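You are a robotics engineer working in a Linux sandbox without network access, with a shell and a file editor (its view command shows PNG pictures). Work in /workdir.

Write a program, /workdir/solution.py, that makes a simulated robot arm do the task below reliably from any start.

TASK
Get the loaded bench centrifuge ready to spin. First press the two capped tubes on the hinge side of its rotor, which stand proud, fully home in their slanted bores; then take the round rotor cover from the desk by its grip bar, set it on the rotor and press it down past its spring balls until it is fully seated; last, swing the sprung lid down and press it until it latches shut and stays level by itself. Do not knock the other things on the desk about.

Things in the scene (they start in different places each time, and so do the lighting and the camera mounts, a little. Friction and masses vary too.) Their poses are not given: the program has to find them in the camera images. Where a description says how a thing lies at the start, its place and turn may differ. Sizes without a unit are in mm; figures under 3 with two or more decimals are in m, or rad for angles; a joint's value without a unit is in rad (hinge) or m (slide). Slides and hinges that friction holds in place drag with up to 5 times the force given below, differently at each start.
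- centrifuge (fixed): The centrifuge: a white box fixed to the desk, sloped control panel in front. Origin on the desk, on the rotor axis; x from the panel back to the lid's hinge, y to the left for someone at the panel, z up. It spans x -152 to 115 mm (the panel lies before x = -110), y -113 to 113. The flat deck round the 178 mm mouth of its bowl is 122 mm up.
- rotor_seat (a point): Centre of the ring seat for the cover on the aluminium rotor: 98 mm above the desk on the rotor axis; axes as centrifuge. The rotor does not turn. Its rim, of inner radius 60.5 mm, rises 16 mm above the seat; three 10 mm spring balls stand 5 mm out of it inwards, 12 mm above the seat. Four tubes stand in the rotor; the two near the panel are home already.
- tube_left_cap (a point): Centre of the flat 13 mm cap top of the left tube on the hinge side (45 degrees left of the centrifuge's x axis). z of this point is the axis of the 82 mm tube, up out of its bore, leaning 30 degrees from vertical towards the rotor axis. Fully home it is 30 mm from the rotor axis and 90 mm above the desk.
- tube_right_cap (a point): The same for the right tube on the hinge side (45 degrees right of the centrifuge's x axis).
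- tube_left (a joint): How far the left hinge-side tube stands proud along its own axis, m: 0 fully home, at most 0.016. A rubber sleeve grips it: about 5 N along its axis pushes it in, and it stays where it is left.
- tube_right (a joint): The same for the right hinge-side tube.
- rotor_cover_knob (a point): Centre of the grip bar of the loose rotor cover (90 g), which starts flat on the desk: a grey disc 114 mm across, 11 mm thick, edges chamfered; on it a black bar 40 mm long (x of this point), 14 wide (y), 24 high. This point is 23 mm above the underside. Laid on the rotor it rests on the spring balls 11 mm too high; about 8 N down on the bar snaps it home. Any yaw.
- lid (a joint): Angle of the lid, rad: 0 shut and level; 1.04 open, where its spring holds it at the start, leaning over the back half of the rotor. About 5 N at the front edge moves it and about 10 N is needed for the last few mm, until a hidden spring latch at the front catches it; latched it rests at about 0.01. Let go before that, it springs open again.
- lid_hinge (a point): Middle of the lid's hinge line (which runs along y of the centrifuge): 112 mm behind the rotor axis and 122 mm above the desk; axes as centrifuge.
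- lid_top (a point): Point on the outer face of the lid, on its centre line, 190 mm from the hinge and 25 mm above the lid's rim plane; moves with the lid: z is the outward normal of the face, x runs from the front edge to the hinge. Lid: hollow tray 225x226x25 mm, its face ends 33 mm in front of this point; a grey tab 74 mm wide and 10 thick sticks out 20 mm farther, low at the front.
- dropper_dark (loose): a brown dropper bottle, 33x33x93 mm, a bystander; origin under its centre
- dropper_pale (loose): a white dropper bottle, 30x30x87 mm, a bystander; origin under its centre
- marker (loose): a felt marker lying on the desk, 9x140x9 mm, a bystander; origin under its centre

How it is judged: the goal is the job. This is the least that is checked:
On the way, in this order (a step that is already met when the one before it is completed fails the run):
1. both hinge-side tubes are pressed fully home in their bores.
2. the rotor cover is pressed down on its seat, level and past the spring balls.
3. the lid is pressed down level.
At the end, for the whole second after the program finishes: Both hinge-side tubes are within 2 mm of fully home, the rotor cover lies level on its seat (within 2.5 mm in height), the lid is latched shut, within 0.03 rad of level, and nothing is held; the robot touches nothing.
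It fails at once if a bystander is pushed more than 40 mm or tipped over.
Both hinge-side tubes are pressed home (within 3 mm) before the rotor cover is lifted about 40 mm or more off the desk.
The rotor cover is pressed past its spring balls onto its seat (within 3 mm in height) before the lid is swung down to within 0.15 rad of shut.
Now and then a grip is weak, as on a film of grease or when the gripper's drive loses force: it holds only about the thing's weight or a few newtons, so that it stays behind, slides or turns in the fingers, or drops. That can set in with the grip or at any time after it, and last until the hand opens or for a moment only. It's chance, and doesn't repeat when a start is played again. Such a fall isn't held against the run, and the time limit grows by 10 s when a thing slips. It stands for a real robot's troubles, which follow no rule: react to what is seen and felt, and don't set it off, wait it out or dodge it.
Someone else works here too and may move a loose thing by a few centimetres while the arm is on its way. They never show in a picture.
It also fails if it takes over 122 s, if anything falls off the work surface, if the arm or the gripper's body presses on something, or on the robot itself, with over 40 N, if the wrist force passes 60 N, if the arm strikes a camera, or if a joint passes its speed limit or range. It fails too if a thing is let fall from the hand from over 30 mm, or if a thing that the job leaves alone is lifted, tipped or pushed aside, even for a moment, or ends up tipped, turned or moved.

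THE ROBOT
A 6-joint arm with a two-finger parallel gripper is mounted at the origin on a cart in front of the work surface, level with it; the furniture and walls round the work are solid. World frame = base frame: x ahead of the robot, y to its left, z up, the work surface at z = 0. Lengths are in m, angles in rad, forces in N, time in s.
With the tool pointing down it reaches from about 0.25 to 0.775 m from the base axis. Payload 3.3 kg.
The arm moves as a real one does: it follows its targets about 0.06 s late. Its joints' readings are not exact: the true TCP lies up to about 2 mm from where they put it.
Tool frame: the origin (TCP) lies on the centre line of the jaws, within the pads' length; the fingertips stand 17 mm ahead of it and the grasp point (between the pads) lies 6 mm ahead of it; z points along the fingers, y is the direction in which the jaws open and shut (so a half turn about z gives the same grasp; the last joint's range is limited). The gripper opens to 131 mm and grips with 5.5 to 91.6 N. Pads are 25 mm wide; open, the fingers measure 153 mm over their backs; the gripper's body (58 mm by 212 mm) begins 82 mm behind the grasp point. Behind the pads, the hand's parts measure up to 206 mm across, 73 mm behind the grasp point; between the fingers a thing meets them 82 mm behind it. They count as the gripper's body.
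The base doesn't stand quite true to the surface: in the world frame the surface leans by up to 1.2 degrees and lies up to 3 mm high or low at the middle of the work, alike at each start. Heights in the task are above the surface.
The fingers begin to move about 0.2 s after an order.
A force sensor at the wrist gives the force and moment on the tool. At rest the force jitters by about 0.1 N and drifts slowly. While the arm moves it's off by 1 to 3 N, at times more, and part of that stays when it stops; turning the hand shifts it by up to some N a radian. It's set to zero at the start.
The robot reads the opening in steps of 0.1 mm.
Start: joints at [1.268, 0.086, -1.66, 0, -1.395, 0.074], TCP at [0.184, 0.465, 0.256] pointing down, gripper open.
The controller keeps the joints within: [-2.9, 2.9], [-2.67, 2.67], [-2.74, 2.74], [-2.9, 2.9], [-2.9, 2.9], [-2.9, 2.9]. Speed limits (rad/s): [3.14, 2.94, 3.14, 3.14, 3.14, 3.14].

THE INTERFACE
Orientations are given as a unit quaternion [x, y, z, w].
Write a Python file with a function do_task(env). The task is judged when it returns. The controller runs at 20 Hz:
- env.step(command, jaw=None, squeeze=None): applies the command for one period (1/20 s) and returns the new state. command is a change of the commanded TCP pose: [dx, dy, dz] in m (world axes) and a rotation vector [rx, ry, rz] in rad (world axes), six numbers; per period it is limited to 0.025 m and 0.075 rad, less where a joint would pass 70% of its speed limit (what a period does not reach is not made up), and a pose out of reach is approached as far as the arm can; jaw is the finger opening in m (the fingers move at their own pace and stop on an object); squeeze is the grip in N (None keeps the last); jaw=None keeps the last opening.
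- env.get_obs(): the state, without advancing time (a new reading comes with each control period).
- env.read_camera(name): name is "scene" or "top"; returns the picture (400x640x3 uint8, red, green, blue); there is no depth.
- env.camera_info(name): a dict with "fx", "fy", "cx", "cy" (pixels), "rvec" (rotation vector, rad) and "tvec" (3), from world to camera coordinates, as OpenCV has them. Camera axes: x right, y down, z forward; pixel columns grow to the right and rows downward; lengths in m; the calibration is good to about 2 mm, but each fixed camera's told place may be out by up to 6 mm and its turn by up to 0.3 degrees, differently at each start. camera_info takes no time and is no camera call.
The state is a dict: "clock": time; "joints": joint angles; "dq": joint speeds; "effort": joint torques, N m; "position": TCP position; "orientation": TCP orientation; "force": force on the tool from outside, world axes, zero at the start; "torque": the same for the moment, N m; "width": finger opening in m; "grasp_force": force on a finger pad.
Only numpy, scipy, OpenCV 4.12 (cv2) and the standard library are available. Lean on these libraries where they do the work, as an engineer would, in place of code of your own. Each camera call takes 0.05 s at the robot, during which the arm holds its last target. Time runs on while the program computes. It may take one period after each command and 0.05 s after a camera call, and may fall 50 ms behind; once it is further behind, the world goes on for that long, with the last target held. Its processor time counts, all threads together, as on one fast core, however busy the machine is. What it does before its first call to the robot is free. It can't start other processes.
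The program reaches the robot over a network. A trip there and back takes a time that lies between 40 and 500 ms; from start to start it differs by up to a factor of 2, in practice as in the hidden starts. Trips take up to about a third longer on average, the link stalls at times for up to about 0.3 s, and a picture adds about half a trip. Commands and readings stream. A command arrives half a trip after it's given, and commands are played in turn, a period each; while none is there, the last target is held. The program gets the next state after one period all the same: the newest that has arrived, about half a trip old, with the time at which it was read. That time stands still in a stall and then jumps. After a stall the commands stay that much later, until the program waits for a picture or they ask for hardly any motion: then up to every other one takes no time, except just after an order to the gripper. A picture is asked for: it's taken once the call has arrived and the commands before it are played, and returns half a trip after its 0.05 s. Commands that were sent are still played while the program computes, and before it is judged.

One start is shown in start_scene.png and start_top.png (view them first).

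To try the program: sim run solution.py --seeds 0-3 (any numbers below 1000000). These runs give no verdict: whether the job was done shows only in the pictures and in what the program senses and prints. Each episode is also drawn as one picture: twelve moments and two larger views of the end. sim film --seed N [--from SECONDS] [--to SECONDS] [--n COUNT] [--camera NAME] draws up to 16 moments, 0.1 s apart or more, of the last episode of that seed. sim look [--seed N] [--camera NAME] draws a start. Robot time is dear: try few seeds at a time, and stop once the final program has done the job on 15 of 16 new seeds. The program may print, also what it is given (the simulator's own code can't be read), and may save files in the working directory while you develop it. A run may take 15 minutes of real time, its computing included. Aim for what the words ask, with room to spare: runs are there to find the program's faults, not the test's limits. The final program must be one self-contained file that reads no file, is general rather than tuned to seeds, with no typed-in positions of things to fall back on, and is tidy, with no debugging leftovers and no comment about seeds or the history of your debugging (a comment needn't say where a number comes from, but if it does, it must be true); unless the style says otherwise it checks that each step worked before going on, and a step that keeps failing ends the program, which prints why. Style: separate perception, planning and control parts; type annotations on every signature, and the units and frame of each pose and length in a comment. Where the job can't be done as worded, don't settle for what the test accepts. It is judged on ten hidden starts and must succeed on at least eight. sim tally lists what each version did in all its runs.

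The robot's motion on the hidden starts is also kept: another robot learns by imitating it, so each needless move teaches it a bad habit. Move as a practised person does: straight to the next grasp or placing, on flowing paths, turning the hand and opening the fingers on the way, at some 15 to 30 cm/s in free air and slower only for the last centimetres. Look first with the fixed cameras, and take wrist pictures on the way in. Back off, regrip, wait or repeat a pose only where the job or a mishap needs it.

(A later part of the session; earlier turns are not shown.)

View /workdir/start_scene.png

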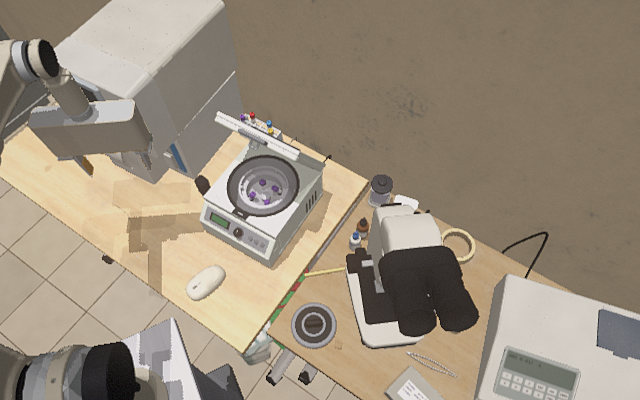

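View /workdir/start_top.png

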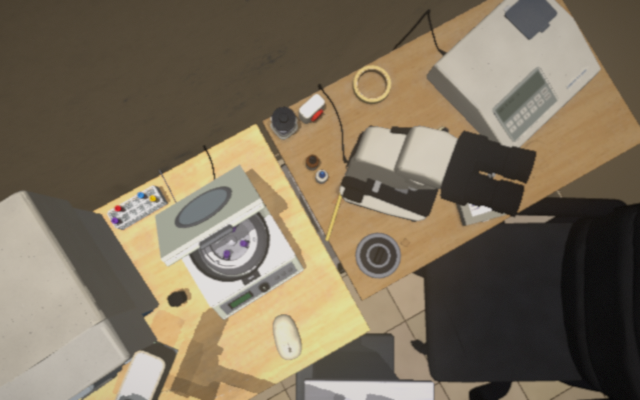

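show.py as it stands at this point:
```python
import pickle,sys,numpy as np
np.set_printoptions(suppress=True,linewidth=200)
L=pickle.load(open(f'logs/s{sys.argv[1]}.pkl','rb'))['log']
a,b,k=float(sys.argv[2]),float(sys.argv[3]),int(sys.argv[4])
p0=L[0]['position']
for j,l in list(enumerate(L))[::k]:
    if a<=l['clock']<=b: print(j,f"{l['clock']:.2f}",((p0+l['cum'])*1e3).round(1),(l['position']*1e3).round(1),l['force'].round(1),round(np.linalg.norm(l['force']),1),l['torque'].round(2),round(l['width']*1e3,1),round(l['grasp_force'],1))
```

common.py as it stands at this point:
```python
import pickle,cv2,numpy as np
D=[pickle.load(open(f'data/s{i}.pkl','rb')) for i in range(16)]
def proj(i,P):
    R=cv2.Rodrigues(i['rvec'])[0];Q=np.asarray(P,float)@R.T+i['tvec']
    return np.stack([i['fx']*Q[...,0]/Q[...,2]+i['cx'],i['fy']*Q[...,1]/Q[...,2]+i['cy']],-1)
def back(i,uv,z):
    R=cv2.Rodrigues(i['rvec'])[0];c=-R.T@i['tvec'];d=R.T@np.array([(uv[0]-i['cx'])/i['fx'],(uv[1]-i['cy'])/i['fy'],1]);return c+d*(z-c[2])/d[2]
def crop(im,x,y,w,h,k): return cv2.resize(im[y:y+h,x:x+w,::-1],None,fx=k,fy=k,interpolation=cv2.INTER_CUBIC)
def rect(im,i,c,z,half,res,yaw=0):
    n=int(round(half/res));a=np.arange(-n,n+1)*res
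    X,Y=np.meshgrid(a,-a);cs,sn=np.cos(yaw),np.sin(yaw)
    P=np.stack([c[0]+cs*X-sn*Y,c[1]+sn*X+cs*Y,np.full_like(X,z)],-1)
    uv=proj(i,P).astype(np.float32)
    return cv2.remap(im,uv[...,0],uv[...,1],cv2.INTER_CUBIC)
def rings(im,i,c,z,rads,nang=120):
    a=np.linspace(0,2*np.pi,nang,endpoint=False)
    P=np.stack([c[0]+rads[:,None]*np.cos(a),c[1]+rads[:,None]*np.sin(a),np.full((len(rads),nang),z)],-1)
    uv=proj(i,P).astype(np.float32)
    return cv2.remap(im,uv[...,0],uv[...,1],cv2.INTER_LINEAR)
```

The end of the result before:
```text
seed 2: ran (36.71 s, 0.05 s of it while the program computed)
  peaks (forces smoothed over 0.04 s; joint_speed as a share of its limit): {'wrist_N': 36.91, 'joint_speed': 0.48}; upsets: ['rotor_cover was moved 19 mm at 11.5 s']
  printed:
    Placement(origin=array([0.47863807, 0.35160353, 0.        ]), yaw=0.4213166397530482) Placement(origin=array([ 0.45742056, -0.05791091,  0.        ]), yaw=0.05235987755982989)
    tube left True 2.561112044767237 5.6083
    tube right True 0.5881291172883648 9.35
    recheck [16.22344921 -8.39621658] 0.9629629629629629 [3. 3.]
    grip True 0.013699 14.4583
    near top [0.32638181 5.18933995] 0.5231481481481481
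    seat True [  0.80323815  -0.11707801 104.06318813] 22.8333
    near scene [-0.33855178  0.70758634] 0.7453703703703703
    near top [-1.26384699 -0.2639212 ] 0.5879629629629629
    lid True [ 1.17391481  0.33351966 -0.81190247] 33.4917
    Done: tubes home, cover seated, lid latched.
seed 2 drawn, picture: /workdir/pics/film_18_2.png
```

View /workdir/pics/film_18_2.png

```bash
cd /workdir; python3 show.py 2 0 40 4 | cut -c1-150
cat > pics.py <<'E'
from common import *
import sys
P=pickle.load(open(f'logs/s{sys.argv[1]}.pkl','rb'))['pics'][2:]
ims=[crop(p[1],170,70,220,280,2.1) if p[0]=='scene' else crop(p[1],140,110,330,280,2.1) for p in P]
ims=[cv2.copyMakeBorder(i,0,0,0,693-i.shape[1],0) for i in ims]
while len(ims)%3: ims.append(ims[0]*0)
cv2.imwrite('z.png',np.vstack([np.hstack(ims[k:k+3]) for k in range(0,len(ims),3)]))
E
python3 pics.py 2
```

View /workdir/z.png

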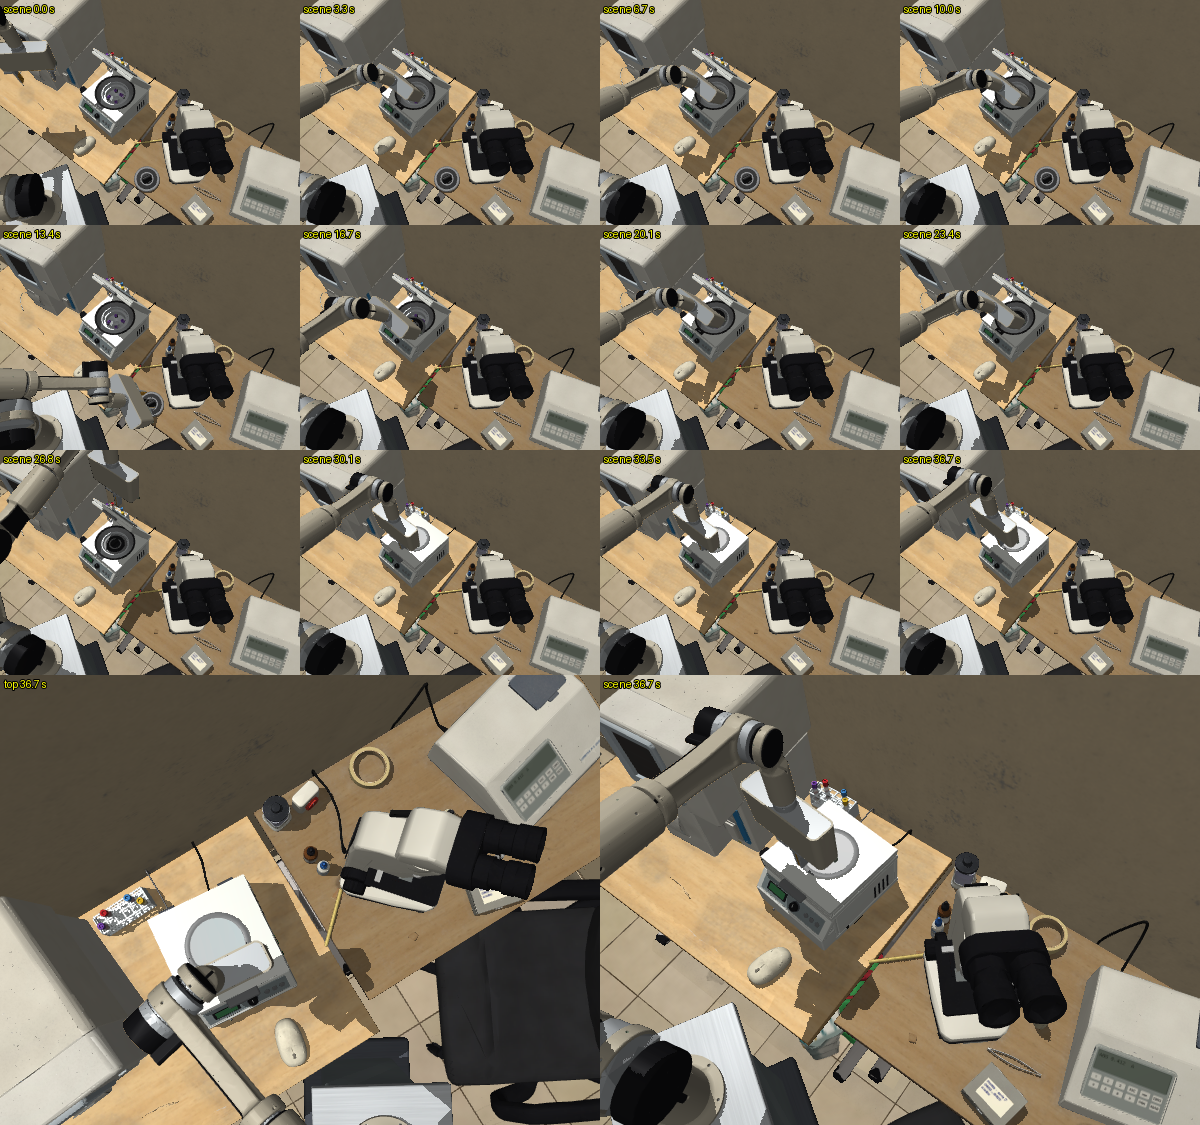

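```text
0 0.91 [184.1 464.6 255. ] [183.9 464.7 255.1] [ 0.  0. -0.] 0.0 [ 0.02 -0.   -0.  ] 131.2 0.0
4 1.09 [198.9 457.1 251.5] [183.9 464.7 255.1] [-0.  -0.   0.1] 0.1 [ 0.01  0.   -0.  ] 131.2 0.0
8 1.30 [240.4 436.1 241.4] [184.6 464.9 255.7] [-0.9 -0.2  0.3] 1.0 [0.01 0.08 0.01] 131.2 0.0
12 1.49 [285.3 413.5 230.3] [204.4 456.2 251.2] [-0.6  0.3 -0.3] 0.8 [0.   0.13 0.  ] 103.9 0.0
16 1.71 [329.9 391.2 219.1] [251.9 431.1 240.1] [ 0.6 -0.8 -0.8] 1.3 [-0.15  0.09 -0.01] 53.6 0.0
20 1.91 [374.4 369.2 207.7] [297.1 408.4 229.3] [-1. -1.  1.] 1.7 [-0.22  0.17 -0.  ] 7.5 0.0
24 2.11 [418.1 348.4 196. ] [340.9 386.3 218.2] [-0.3 -1.4 -1. ] 1.7 [-0.29  0.3  -0.01] 0.4 0.0
28 2.29 [447.3 341.3 179.9] [380.9 367.2 208.4] [-0.  -0.7 -0.7] 1.0 [-0.3   0.38 -0.01] 0.4 0.0
32 2.50 [460.2 349.6 159.1] [425.6 346.4 199.1] [-0.6 -1.7  0.3] 1.8 [-0.33  0.48 -0.04] 0.4 0.0
36 2.70 [471.3 358.9 138.5] [450.7 342.7 181.7] [-0.8 -1.2  0.4] 1.5 [-0.26  0.52 -0.03] 0.4 0.0
40 2.89 [477.2 365.1 125.2] [460.3 349.6 157.7] [-1.8 -0.6 -0.6] 2.0 [-0.27  0.6  -0.01] 0.4 0.0
44 3.09 [478.8 369.  118.1] [471.3 359.  137.7] [-0.9 -0.6 -0.4] 1.1 [-0.27  0.59 -0.01] 0.4 0.0
48 3.31 [479.7 371.3 113.8] [477.6 365.4 123.9] [-0.8 -1.3 -0.2] 1.5 [-0.26  0.59 -0.  ] 0.4 0.0
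52 3.48 [479.8 371.6 113.2] [480.2 367.7 118.9] [-8.8 -5.1 10.8] 14.8 [-0.6   1.06 -0.07] 0.4 6.8
56 3.71 [480.  372.  112.5] [481.2 369.8 115. ] [-10.3  -3.7  10.3] 15.0 [-0.33  1.38  0.15] 0.4 6.9
60 3.90 [480.1 372.4 111.7] [481.3 369.9 114.8] [-10.6  -4.2  10.1] 15.3 [-0.42  1.46  0.12] 0.4 6.8
64 4.08 [480.3 372.8 111. ] [481.4 370.3 114.1] [-10.2  -4.2  10. ] 14.9 [-0.4   1.42  0.13] 0.4 6.8
68 4.31 [480.4 373.2 110.3] [481.6 370.8 113.2] [-10.5  -4.1  10.2] 15.2 [-0.4   1.45  0.14] 0.4 6.9
72 4.49 [480.6 373.6 109.5] [481.7 371.1 112.6] [-10.4  -3.9  10.3] 15.2 [-0.39  1.44  0.12] 0.4 6.9
76 4.70 [480.7 374.  108.8] [481.9 371.5 111.9] [-10.5  -4.1  10.3] 15.3 [-0.39  1.44  0.14] 0.4 6.9
80 4.87 [480.9 374.4 108.1] [482.  371.9 111.3] [-10.4  -4.   10.2] 15.1 [-0.39  1.44  0.16] 0.4 6.9
84 5.09 [481.  374.8 107.3] [482.2 372.3 110.4] [-10.4  -4.   10. ] 15.0 [-0.37  1.44  0.14] 0.4 6.9
88 5.31 [481.1 375.  106.9] [482.4 372.6 109.9] [-13.4  -6.5  15.1] 21.2 [-0.65  1.53  0.02] 0.4 10.0
92 5.51 [481.2 375.1 106.7] [482.7 372.8 109.7] [-17.9 -10.3  22.2] 30.3 [-1.05  1.66 -0.14] 0.4 14.4
96 5.70 [481.1 374.9 107.1] [482.9 372.8 109.6] [-19.8 -12.1  25.1] 34.2 [-1.26  1.79 -0.23] 0.4 16.3
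100 5.90 [479.7 371.2 114. ] [482.9 372.8 109.6] [-19.9 -12.   24.9] 34.1 [-1.28  1.84 -0.23] 0.4 16.2
104 6.10 [478. 362. 127.] [482.9 372.8 109.6] [-19.9 -12.   24.8] 34.0 [-1.27  1.85 -0.22] 0.4 16.2
108 6.29 [483.1 347.3 130.3] [481.9 373.2 114.8] [-0.7 -0.3 -0.7] 1.0 [-0.21  0.58  0.02] 0.4 0.0
112 6.51 [489.  341.3 123.1] [479.2 362.4 130.2] [-1.5 -0.7  0.5] 1.7 [-0.23  0.59  0.02] 0.4 0.0
116 6.67 [492.6 339.9 116.5] [482.9 348.5 132.6] [-1.5 -1.4  0.2] 2.1 [-0.26  0.56 -0.02] 0.4 0.0
120 6.90 [494.2 339.3 113.5] [490.  340.7 124.8] [-1.1 -1.1  0.2] 1.5 [-0.27  0.57 -0.01] 0.4 0.0
124 7.09 [494.5 339.1 112.8] [492.6 340.3 117. ] [-6.4 -3.6 11.4] 13.5 [-0.32  0.43 -0.07] 0.4 6.3
128 7.29 [494.9 339.  112.1] [494.1 339.8 114.4] [-6.5 -3.2 11.2] 13.3 [-0.3   0.5  -0.04] 0.4 6.0
132 7.51 [495.3 338.8 111.5] [494.5 339.7 113.7] [-6.9 -3.3 10.8] 13.3 [-0.35  0.63 -0.04] 0.4 6.1
136 7.70 [495.7 338.7 110.8] [494.9 339.5 113. ] [-7.  -3.2 10.8] 13.3 [-0.34  0.64 -0.05] 0.4 6.1
140 7.88 [496.1 338.5 110. ] [495.2 339.4 112.5] [-7.1 -3.5 10.9] 13.4 [-0.34  0.63 -0.04] 0.4 6.0
144 8.10 [496.5 338.4 109.3] [495.6 339.3 111.7] [-6.8 -3.4 11.2] 13.5 [-0.33  0.64 -0.03] 0.4 6.0
148 8.31 [496.9 338.2 108.5] [496.  339.1 111. ] [-7.  -3.1 10.8] 13.2 [-0.33  0.65 -0.03] 0.4 6.1
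152 8.50 [497.3 338.1 107.8] [496.4 339.  110.2] [-6.8 -3.3 10.8] 13.2 [-0.32  0.64 -0.03] 0.4 6.0
156 8.70 [497.7 337.9 107. ] [496.8 338.8 109.5] [-6.8 -3.3 10.9] 13.3 [-0.31  0.64 -0.02] 0.4 6.0
160 8.91 [498.1 337.8 106.3] [497.2 338.7 108.7] [-6.8 -3.1 10.9] 13.3 [-0.29  0.63 -0.02] 0.4 6.0
164 9.09 [498.4 337.6 105.7] [497.5 338.7 108.2] [-10.2  -3.7  15.7] 19.1 [-0.21  0.8   0.06] 0.4 9.0
168 9.31 [498.4 337.6 105.6] [497.8 338.9 108. ] [-16.9  -5.1  24.5] 30.2 [-0.17  1.27  0.16] 0.4 14.4
172 9.51 [497.8 337.9 106.8] [497.9 339.  107.9] [-20.3  -6.   28.9] 35.9 [-0.16  1.49  0.21] 0.4 17.1
176 9.62 [491.6 339.5 117.7] [497.9 339.  107.9] [-20.4  -6.   28.8] 35.8 [-0.17  1.48  0.21] 0.4 17.1
180 9.90 [471.4 338.8 148.6] [497.9 339.  107.9] [-20.4  -6.   28.9] 35.9 [-0.17  1.49  0.2 ] 0.4 17.1
184 10.07 [449.2 326.1 182.1] [496.4 337.8 110.2] [-0.5 -1.  -0.5] 1.3 [-0.27  0.56 -0.02] 0.4 0.0
188 10.31 [447.6 282.9 187.8] [475.7 337.2 141.2] [-0.3 -1.1 -1.2] 1.6 [-0.24  0.58 -0.01] 0.4 0.0
192 10.46 [451.5 231.7 185.8] [457.1 333.  171.9] [-2.   0.2  1.2] 2.3 [-0.16  0.61  0.06] 0.4 0.0
196 10.68 [452.1 181.8 177.6] [447.  300.1 189.5] [-1.1  0.4 -0.2] 1.2 [-0.16  0.6   0.03] 25.9 0.0
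200 10.89 [447.5 133.7 159.7] [450.6 243.5 185.7] [-1.7 -0.8  0.9] 2.1 [-0.2   0.6  -0.02] 67.7 0.0
204 11.10 [442.4  85.8 140.7] [451.6 189.6 178.8] [-2.4 -1.1  0.4] 2.7 [-0.17  0.59 -0.02] 69.9 0.0
208 11.30 [437.3  38.  121.6] [447.3 141.4 161.6] [-1.9 -0.8  0.2] 2.1 [-0.11  0.61 -0.02] 70.0 0.0
212 11.48 [432.2  -9.8 102.6] [442.3  97.6 144. ] [-1.7 -0.5 -0. ] 1.8 [-0.1   0.62 -0.02] 70.0 0.0
216 11.71 [428.  -49.7  86.7] [436.6  44.1 122.9] [-1.5 -0.2 -0.2] 1.5 [-0.09  0.64 -0.02] 70.0 0.0
220 11.91 [427.  -59.5  82.9] [432.7  -3.4 106.6] [-1.3 -0.8  0.3] 1.5 [-0.07  0.63 -0.03] 70.0 0.0
224 12.66 [428.6 -60.   81.6] [426.8 -59.2  83.4] [-1.7 -1.  -0.1] 1.9 [-0.03  0.63 -0.01] 70.0 0.0
228 12.85 [442.1 -63.6  71.3] [427.  -59.2  83.3] [-1.9 -0.8 -0. ] 2.0 [-0.02  0.63 -0.01] 70.0 0.0
232 13.07 [457.6 -66.7  56.6] [431.5 -59.7  81.2] [-2.1 -0.7  0.4] 2.3 [-0.01  0.66  0.  ] 70.0 0.0
236 13.23 [466.2 -66.7  43. ] [443.9 -63.   71.8] [-0.8 -0.8 -0.1] 1.2 [-0.05  0.59 -0.01] 70.0 0.0
240 13.47 [470.4 -66.5  35.7] [459.2 -66.1  55.3] [-1.2 -0.9  0.2] 1.5 [-0.05  0.61 -0.02] 70.0 0.0
244 13.64 [470.6 -66.5  35.2] [466.  -66.9  43. ] [-1.4 -1.1 -0.1] 1.8 [-0.04  0.63 -0.01] 70.0 0.0
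248 13.87 [470.6 -66.5  35.2] [470.1 -67.3  35.2] [-1.5 -1.  -0.5] 1.9 [-0.05  0.64  0.  ] 70.0 0.0
252 14.05 [470.6 -66.5  35.2] [470.4 -67.2  35.2] [-1.6 -0.9  0. ] 1.8 [-0.05  0.63 -0.  ] 70.0 0.0
256 14.25 [470.6 -66.5  35.2] [470.5 -66.5  35.2] [-1.6 -0.8 -0.1] 1.8 [-0.02  0.63 -0.01] 53.8 0.0
260 14.46 [470.6 -66.5  35.2] [470.6 -66.4  35.3] [-1.8 -1.6  1.4] 2.8 [-0.09  0.51 -0.09] 13.7 35.0
264 14.68 [470.6 -66.4  39.9] [470.6 -66.3  35.3] [-1.7 -1.6  1.4] 2.7 [-0.08  0.49 -0.08] 13.7 35.0
268 14.86 [470.6 -57.4  61.4] [470.6 -66.3  35.3] [-1.9 -1.1  0.6] 2.3 [-0.01  0.59 -0.04] 13.7 35.0
272 15.07 [470.6 -20.4  87.9] [471.  -66.1  41.9] [-1.8 -1.4 -2.1] 3.1 [-0.08  0.8  -0.03] 13.7 34.9
276 15.28 [470.6  23.9 114.5] [473.6 -54.3  67.4] [-2.3 -2.2 -1. ] 3.3 [-0.16  0.72 -0.07] 13.7 34.9
280 15.44 [470.6  68.2 141.2] [474.9 -22.   91.6] [-1.5 -1.1 -0.8] 2.0 [-0.08  0.74 -0.  ] 13.7 34.9
284 15.68 [470.5 112.6 167.5] [470.8  30.6 119.2] [-1.5 -0.2 -1.7] 2.3 [-0.1   0.79 -0.01] 13.7 34.9
288 15.88 [466.2 159.4 183.6] [470.9  75.2 146. ] [-1.5 -0.8 -0.7] 1.9 [-0.12  0.73 -0.01] 13.7 34.9
292 16.06 [456.  209.4 185.2] [470.8 116.1 170. ] [-1.1 -0.7 -0.8] 1.5 [-0.15  0.71 -0.01] 13.7 34.9
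296 16.27 [445.2 259.9 185.2] [466.9 165.7 189.2] [-0.8 -1.2  0. ] 1.4 [-0.19  0.65 -0.  ] 13.7 34.9
300 16.46 [435.  307.7 185.2] [456.1 213.6 189.6] [-1.5 -1.6 -1.8] 2.8 [-0.23  0.74 -0.  ] 13.7 34.9
304 16.68 [430.5 329.1 185.2] [444.1 268.4 189.4] [-1.9 -0.9 -1.4] 2.5 [-0.27  0.71  0.  ] 13.7 34.9
308 17.48 [430.9 330.1 185.2] [430.3 329.8 185.6] [-1.  -0.9 -1.3] 1.9 [-0.31  0.67 -0.01] 13.7 34.9
312 17.68 [443.3 333.9 184.1] [430.5 330.  185.7] [-1.  -0.9 -1.2] 1.8 [-0.3   0.67 -0.01] 13.7 34.9
316 17.89 [465.2 341.  178.6] [432.  331.3 185.6] [-1.7 -1.  -1.1] 2.3 [-0.29  0.72 -0.  ] 13.7 34.9
320 18.08 [475.  344.8 167. ] [444.3 335.  184.5] [-1.8 -1.  -0.8] 2.2 [-0.31  0.72  0.  ] 13.7 34.9
324 18.28 [475.6 345.1 158.5] [467.4 342.3 177.9] [-0.2 -0.5 -0.5] 0.7 [-0.28  0.59 -0.02] 13.7 34.9
328 18.44 [475.6 345.1 152.9] [474.5 345.1 167.1] [-0.9 -0.7 -1.6] 2.0 [-0.33  0.7  -0.01] 13.7 34.9
332 18.68 [475.6 345.1 152. ] [476.7 346.8 160.8] [-1.  -1.1 -0.8] 1.6 [-0.3   0.67  0.  ] 13.7 34.9
336 18.89 [475.6 345.1 150.9] [475.7 345.5 153.2] [-1.  -0.8 -1.5] 2.0 [-0.31  0.7  -0.01] 13.7 34.9
340 18.97 [475.6 345.1 150.1] [475.8 345.4 152.6] [-1.  -0.7 -1.3] 1.8 [-0.31  0.69 -0.01] 13.7 34.9
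344 19.28 [475.6 345.1 149.5] [475.8 345.4 151.9] [-3.  -1.5  1.1] 3.5 [-0.32  0.76  0.01] 13.7 34.9
348 19.48 [475.5 345.1 148.7] [475.9 345.4 151.4] [-5.  -2.9  4.5] 7.3 [-0.39  0.72 -0.04] 13.7 35.0
352 19.68 [475.4 345.  147.8] [475.8 345.5 150.4] [-6.  -3.4  5.5] 8.8 [-0.41  0.74 -0.05] 13.7 35.0
356 19.88 [475.3 344.9 147. ] [475.9 345.4 149.7] [-5.3 -4.3  6.9] 9.7 [-0.5   0.55 -0.16] 13.7 35.0
360 20.07 [475.1 344.8 146.3] [476.  345.4 149.2] [-4.5 -4.5  7.6] 9.9 [-0.5   0.42 -0.2 ] 13.7 35.0
364 20.27 [475.1 344.6 145.6] [476.2 345.3 148.7] [-3.5 -4.1  7.8] 9.5 [-0.54  0.24 -0.28] 13.7 35.0
368 20.48 [475.  344.5 144.8] [476.3 345.4 148.1] [-2.5 -2.6  7.2] 8.1 [-0.45  0.1  -0.28] 13.7 34.9
372 20.67 [475.  344.4 144.1] [476.4 345.4 147.6] [-2.  -4.3  9. ] 10.2 [-0.55 -0.18 -0.45] 13.7 35.0
376 20.89 [474.9 344.3 143.3] [476.1 345.2 146.4] [ 0.  -2.2  3.9] 4.5 [-0.33 -0.17 -0.26] 13.7 34.9
380 21.09 [475.  344.3 142.4] [474.9 344.  143.7] [-0. -0. -4.] 4.0 [-0.17  0.74  0.03] 13.7 34.9
384 21.29 [475.  344.3 141.2] [474.6 344.  142.5] [ 1.1  0.5 -5.9] 6.1 [-0.22  0.65  0.07] 13.7 34.9
388 21.48 [475.1 344.4 140. ] [474.9 344.4 142.3] [ 1.4  1.8 -6.8] 7.2 [-0.24  0.52  0.02] 13.7 34.9
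392 21.69 [475.2 344.4 138.8] [475.  344.5 141.1] [-0.3  2.2 -7.4] 7.8 [-0.01  0.96  0.2 ] 13.7 34.9
396 21.89 [475.2 344.5 137.8] [475.1 344.5 140.1] [-4.7 -2.1  0.6] 5.2 [-0.3   1.22  0.03] 13.7 35.0
400 22.06 [475.  344.4 137.3] [475.5 344.8 140.1] [-7.6 -5.5  7. ] 11.7 [-0.65  1.15 -0.2 ] 13.7 35.0
404 22.27 [474.8 344.2 136.7] [475.9 345.  140.1] [-9.3 -7.3 12.2] 17.0 [-0.79  0.97 -0.36] 13.7 35.1
408 22.48 [474.5 344.  136.2] [476.1 345.1 140.1] [-10.2  -8.4  15.9] 20.7 [-0.85  0.8  -0.44] 13.7 35.1
412 22.69 [474.2 343.7 135.9] [476.3 345.3 140. ] [-11.5  -9.6  19.5] 24.6 [-0.89  0.67 -0.46] 13.7 35.1
416 22.89 [473.9 343.5 135.8] [476.4 345.3 140. ] [-13.3 -10.3  24.9] 30.1 [-0.8   0.51 -0.47] 13.7 35.1
420 23.07 [473.9 343.5 135.8] [476.5 345.4 140. ] [-14.4 -11.1  29.4] 34.6 [-0.79  0.31 -0.54] 13.7 35.1
424 23.28 [471.8 342.5 139.9] [476.5 345.4 140. ] [-15.8 -11.5  32.3] 37.8 [-0.74  0.3  -0.52] 13.7 35.2
428 23.45 [462.  338.3 161.7] [475.2 344.3 137.8] [-1.2 -1.6 -0.7] 2.1 [-0.34  0.65 -0.04] 29.4 0.0
432 23.68 [450.  334.1 204.8] [472.2 341.2 139.2] [-0.3 -0.6 -1.2] 1.4 [-0.29  0.6  -0.02] 35.9 0.0
436 23.89 [438.  330.4 255.4] [457.7 332.8 164.7] [-1.5 -1.2 -1.5] 2.5 [-0.3   0.65 -0.01] 36.0 0.0
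440 24.08 [426.1 326.6 305.9] [447.3 330.6 210.3] [-1.4 -1.3  1. ] 2.2 [-0.21  0.49 -0.02] 36.0 0.0
444 24.24 [417.  323.8 344.3] [438.  328.5 246.4] [-1.3 -1.5 -0.2] 2.0 [-0.22  0.48 -0.02] 36.0 0.0
448 24.48 [415.3 323.2 351.4] [423.2 326.1 309.7] [-1.  -1.   1.2] 1.9 [-0.17  0.38 -0.02] 36.0 0.0
452 25.71 [422.6 326.5 357.2] [415.4 323.4 351.8] [-1.  -0.9 -0.1] 1.4 [-0.13  0.3  -0.01] 36.0 0.0
456 25.93 [457.6 342.2 375. ] [415.6 323.4 352.3] [-1.  -1.1 -0.3] 1.5 [-0.15  0.32 -0.02] 36.0 0.0
460 26.12 [502.5 362.3 377.2] [425.6 327.6 362.5] [-3.8 -1.9 -0.5] 4.3 [-0.2   0.43 -0.02] 14.3 0.0
464 26.32 [525.5 372.6 361.7] [465.7 346.2 380. ] [-1.5 -0.8  1.1] 2.1 [-0.04  0.1  -0.03] 0.4 0.0
468 26.50 [532.7 375.8 339.1] [507.7 364.8 376.5] [0.2 0.2 1. ] 1.0 [ 0.04 -0.08 -0.01] 0.4 0.0
472 26.70 [526.8 373.2 326.8] [527.7 373.2 357.6] [-1.  -0.8 -1.5] 2.0 [-0.03  0.01 -0.02] 0.4 0.0
476 26.93 [513.1 367.1 320.2] [532.4 375.9 336.9] [-1.4 -0.6  0.1] 1.6 [ 0.04 -0.02 -0.02] 0.4 0.0
480 27.12 [493.6 358.3 308.3] [525.9 370.7 322.9] [-0.8 -0.4 -0.7] 1.2 [ 0.03 -0.02 -0.02] 0.4 0.0
484 27.32 [469.5 347.5 288.1] [512.8 363.8 318.3] [ 1.4  0.4 -0.2] 1.5 [ 0.2  -0.44 -0.02] 0.4 0.7
488 27.52 [448.4 338.  263.4] [493.3 355.2 306.2] [0.2 0.3 2.5] 2.6 [ 0.2  -0.1  -0.03] 0.4 1.1
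492 27.72 [431.3 330.4 235.1] [468.8 344.5 285.9] [-0.1  1.7  2.5] 3.1 [ 0.44 -0.15 -0.04] 0.4 1.2
496 27.88 [419.1 324.9 205.3] [451.1 336.8 265.6] [-1.2  1.1  3.3] 3.6 [ 0.44  0.02 -0.04] 0.4 1.5
500 28.12 [413.7 322.5 186.7] [431.  328.3 232.7] [-2.6  1.6  4.6] 5.5 [ 0.57  0.33 -0.06] 0.4 1.8
504 28.32 [412.  321.8 178.7] [418.8 323.2 202.1] [-1.6  2.6  3.8] 4.9 [ 0.93  0.1  -0.07] 0.4 1.9
508 28.52 [411.3 321.4 175.1] [414.3 321.8 186.6] [ 3.4 -0.4  3. ] 4.5 [ 0.07 -0.86 -0.03] 0.4 1.9
512 28.72 [411.3 321.4 174.5] [413.  321.5 180.7] [ 3.8 -3.1  5.1] 7.1 [-0.45 -0.88  0.01] 0.4 2.7
516 28.93 [411.3 321.4 173.7] [412.4 321.3 177.5] [ 4.2 -3.2  5.6] 7.7 [-0.57 -1.06  0.01] 0.4 3.0
520 29.12 [411.3 321.4 173. ] [412.4 321.3 177.1] [ 3.3 -3.7  6. ] 7.8 [-0.65 -0.84  0.01] 0.4 3.1
524 29.32 [411.3 321.4 172.2] [412.3 321.3 176.2] [ 2.3 -3.3  6.3] 7.5 [-0.53 -0.64  0.  ] 0.4 3.2
528 29.51 [411.3 321.4 171.4] [412.2 321.2 175.5] [ 1.4 -2.9  6.8] 7.5 [-0.46 -0.46 -0.  ] 0.4 3.3
532 29.72 [411.3 321.4 170.6] [412.  321.2 174.7] [ 1.6 -3.8  6.9] 8.0 [-0.69 -0.52  0.01] 0.4 3.4
536 29.91 [411.3 321.4 170. ] [412.  321.2 174.1] [ 1.  -4.4  9.9] 10.9 [-0.8  -0.32  0.01] 0.4 5.0
540 30.09 [411.3 321.4 169.7] [412.  321.2 173.9] [-0.3 -5.3 13.8] 14.8 [-0.99 -0.04  0.02] 0.4 6.8
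544 30.32 [411.3 321.4 169.1] [411.8 321.1 172.9] [-0.1 -3.5  7. ] 7.8 [-0.59 -0.07  0.01] 0.4 3.4
548 30.52 [411.3 321.4 168.3] [411.6 321.  171.7] [ 0.6 -3.5  5.2] 6.3 [-0.6  -0.27  0.01] 0.4 2.6
552 30.63 [411.3 321.4 167.5] [411.6 321.  171.4] [ 0.1 -3.5  5.2] 6.3 [-0.59 -0.22  0.  ] 0.4 2.6
556 30.91 [411.3 321.4 167.5] [411.5 321.  170.4] [-0.  -3.5  5.2] 6.2 [-0.57 -0.14 -0.  ] 0.4 2.6
560 31.10 [411.3 321.4 166.7] [411.4 321.  170.4] [-0.  -3.5  5.3] 6.3 [-0.58 -0.14  0.  ] 0.4 2.6
564 31.27 [411.3 321.4 165.9] [411.4 320.9 169.7] [-0.6 -3.2  5.2] 6.1 [-0.51  0.03  0.  ] 0.4 2.6
568 31.51 [411.3 321.4 165. ] [411.3 320.9 169.1] [-1.4 -2.8  4.9] 5.8 [-0.45  0.17 -0.  ] 0.4 2.4
572 31.72 [411.3 321.4 164.2] [411.3 321.2 167.1] [-2.9 -3.2  5.1] 6.7 [-0.54  0.53  0.  ] 0.4 2.5
576 31.92 [411.3 321.4 163.4] [411.2 321.2 166. ] [-3.4 -3.4  5.3] 7.1 [-0.58  0.6   0.  ] 0.4 2.6
580 32.10 [411.3 321.4 162.6] [411.1 321.1 165.2] [-4.6 -2.8  5.5] 7.7 [-0.4   0.79 -0.01] 0.4 2.8
584 32.28 [411.3 321.4 161.9] [411.  321.1 164.5] [-4.2 -4.   7.6] 9.5 [-0.67  0.73  0.  ] 0.4 3.8
588 32.48 [411.3 321.4 161.4] [411.  321.1 164.2] [-5.8 -4.5 11. ] 13.3 [-0.77  1.03 -0.01] 0.4 5.5
592 32.73 [411.3 321.4 161.1] [410.9 321.1 163.7] [-7.9 -5.2 16. ] 18.6 [-0.89  1.47  0.02] 0.4 8.0
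596 32.92 [411.3 321.4 160.8] [410.9 321.1 163.5] [-8.8 -5.6 18.3] 21.0 [-0.94  1.69  0.01] 0.4 9.1
600 33.12 [411.3 321.4 160.4] [410.9 321.1 163.4] [-9.5 -5.8 19.6] 22.6 [-0.99  1.82  0.01] 0.4 9.9
604 33.32 [411.3 321.4 160.1] [410.9 321.1 163.3] [-10.   -5.8  20.7] 23.7 [-1.03  1.91  0.02] 0.4 10.4
608 33.49 [411.3 321.4 159.9] [410.9 321.1 163.2] [-10.5  -6.1  22. ] 25.1 [-1.07  2.02  0.02] 0.4 11.0
612 33.70 [411.3 321.4 164.6] [410.9 321.1 163. ] [-10.   -7.7  24.3] 27.4 [-1.42  1.91  0.01] 0.4 12.2
616 33.92 [411.3 321.4 185.3] [410.9 321.1 163. ] [-10.4  -8.   24.3] 27.6 [-1.49  1.98  0.  ] 0.4 12.2
620 34.11 [411.3 321.4 199. ] [410.9 321.1 164. ] [-0.5 -2.4  9.1] 9.5 [-0.34 -0.08 -0.02] 0.4 4.8
```

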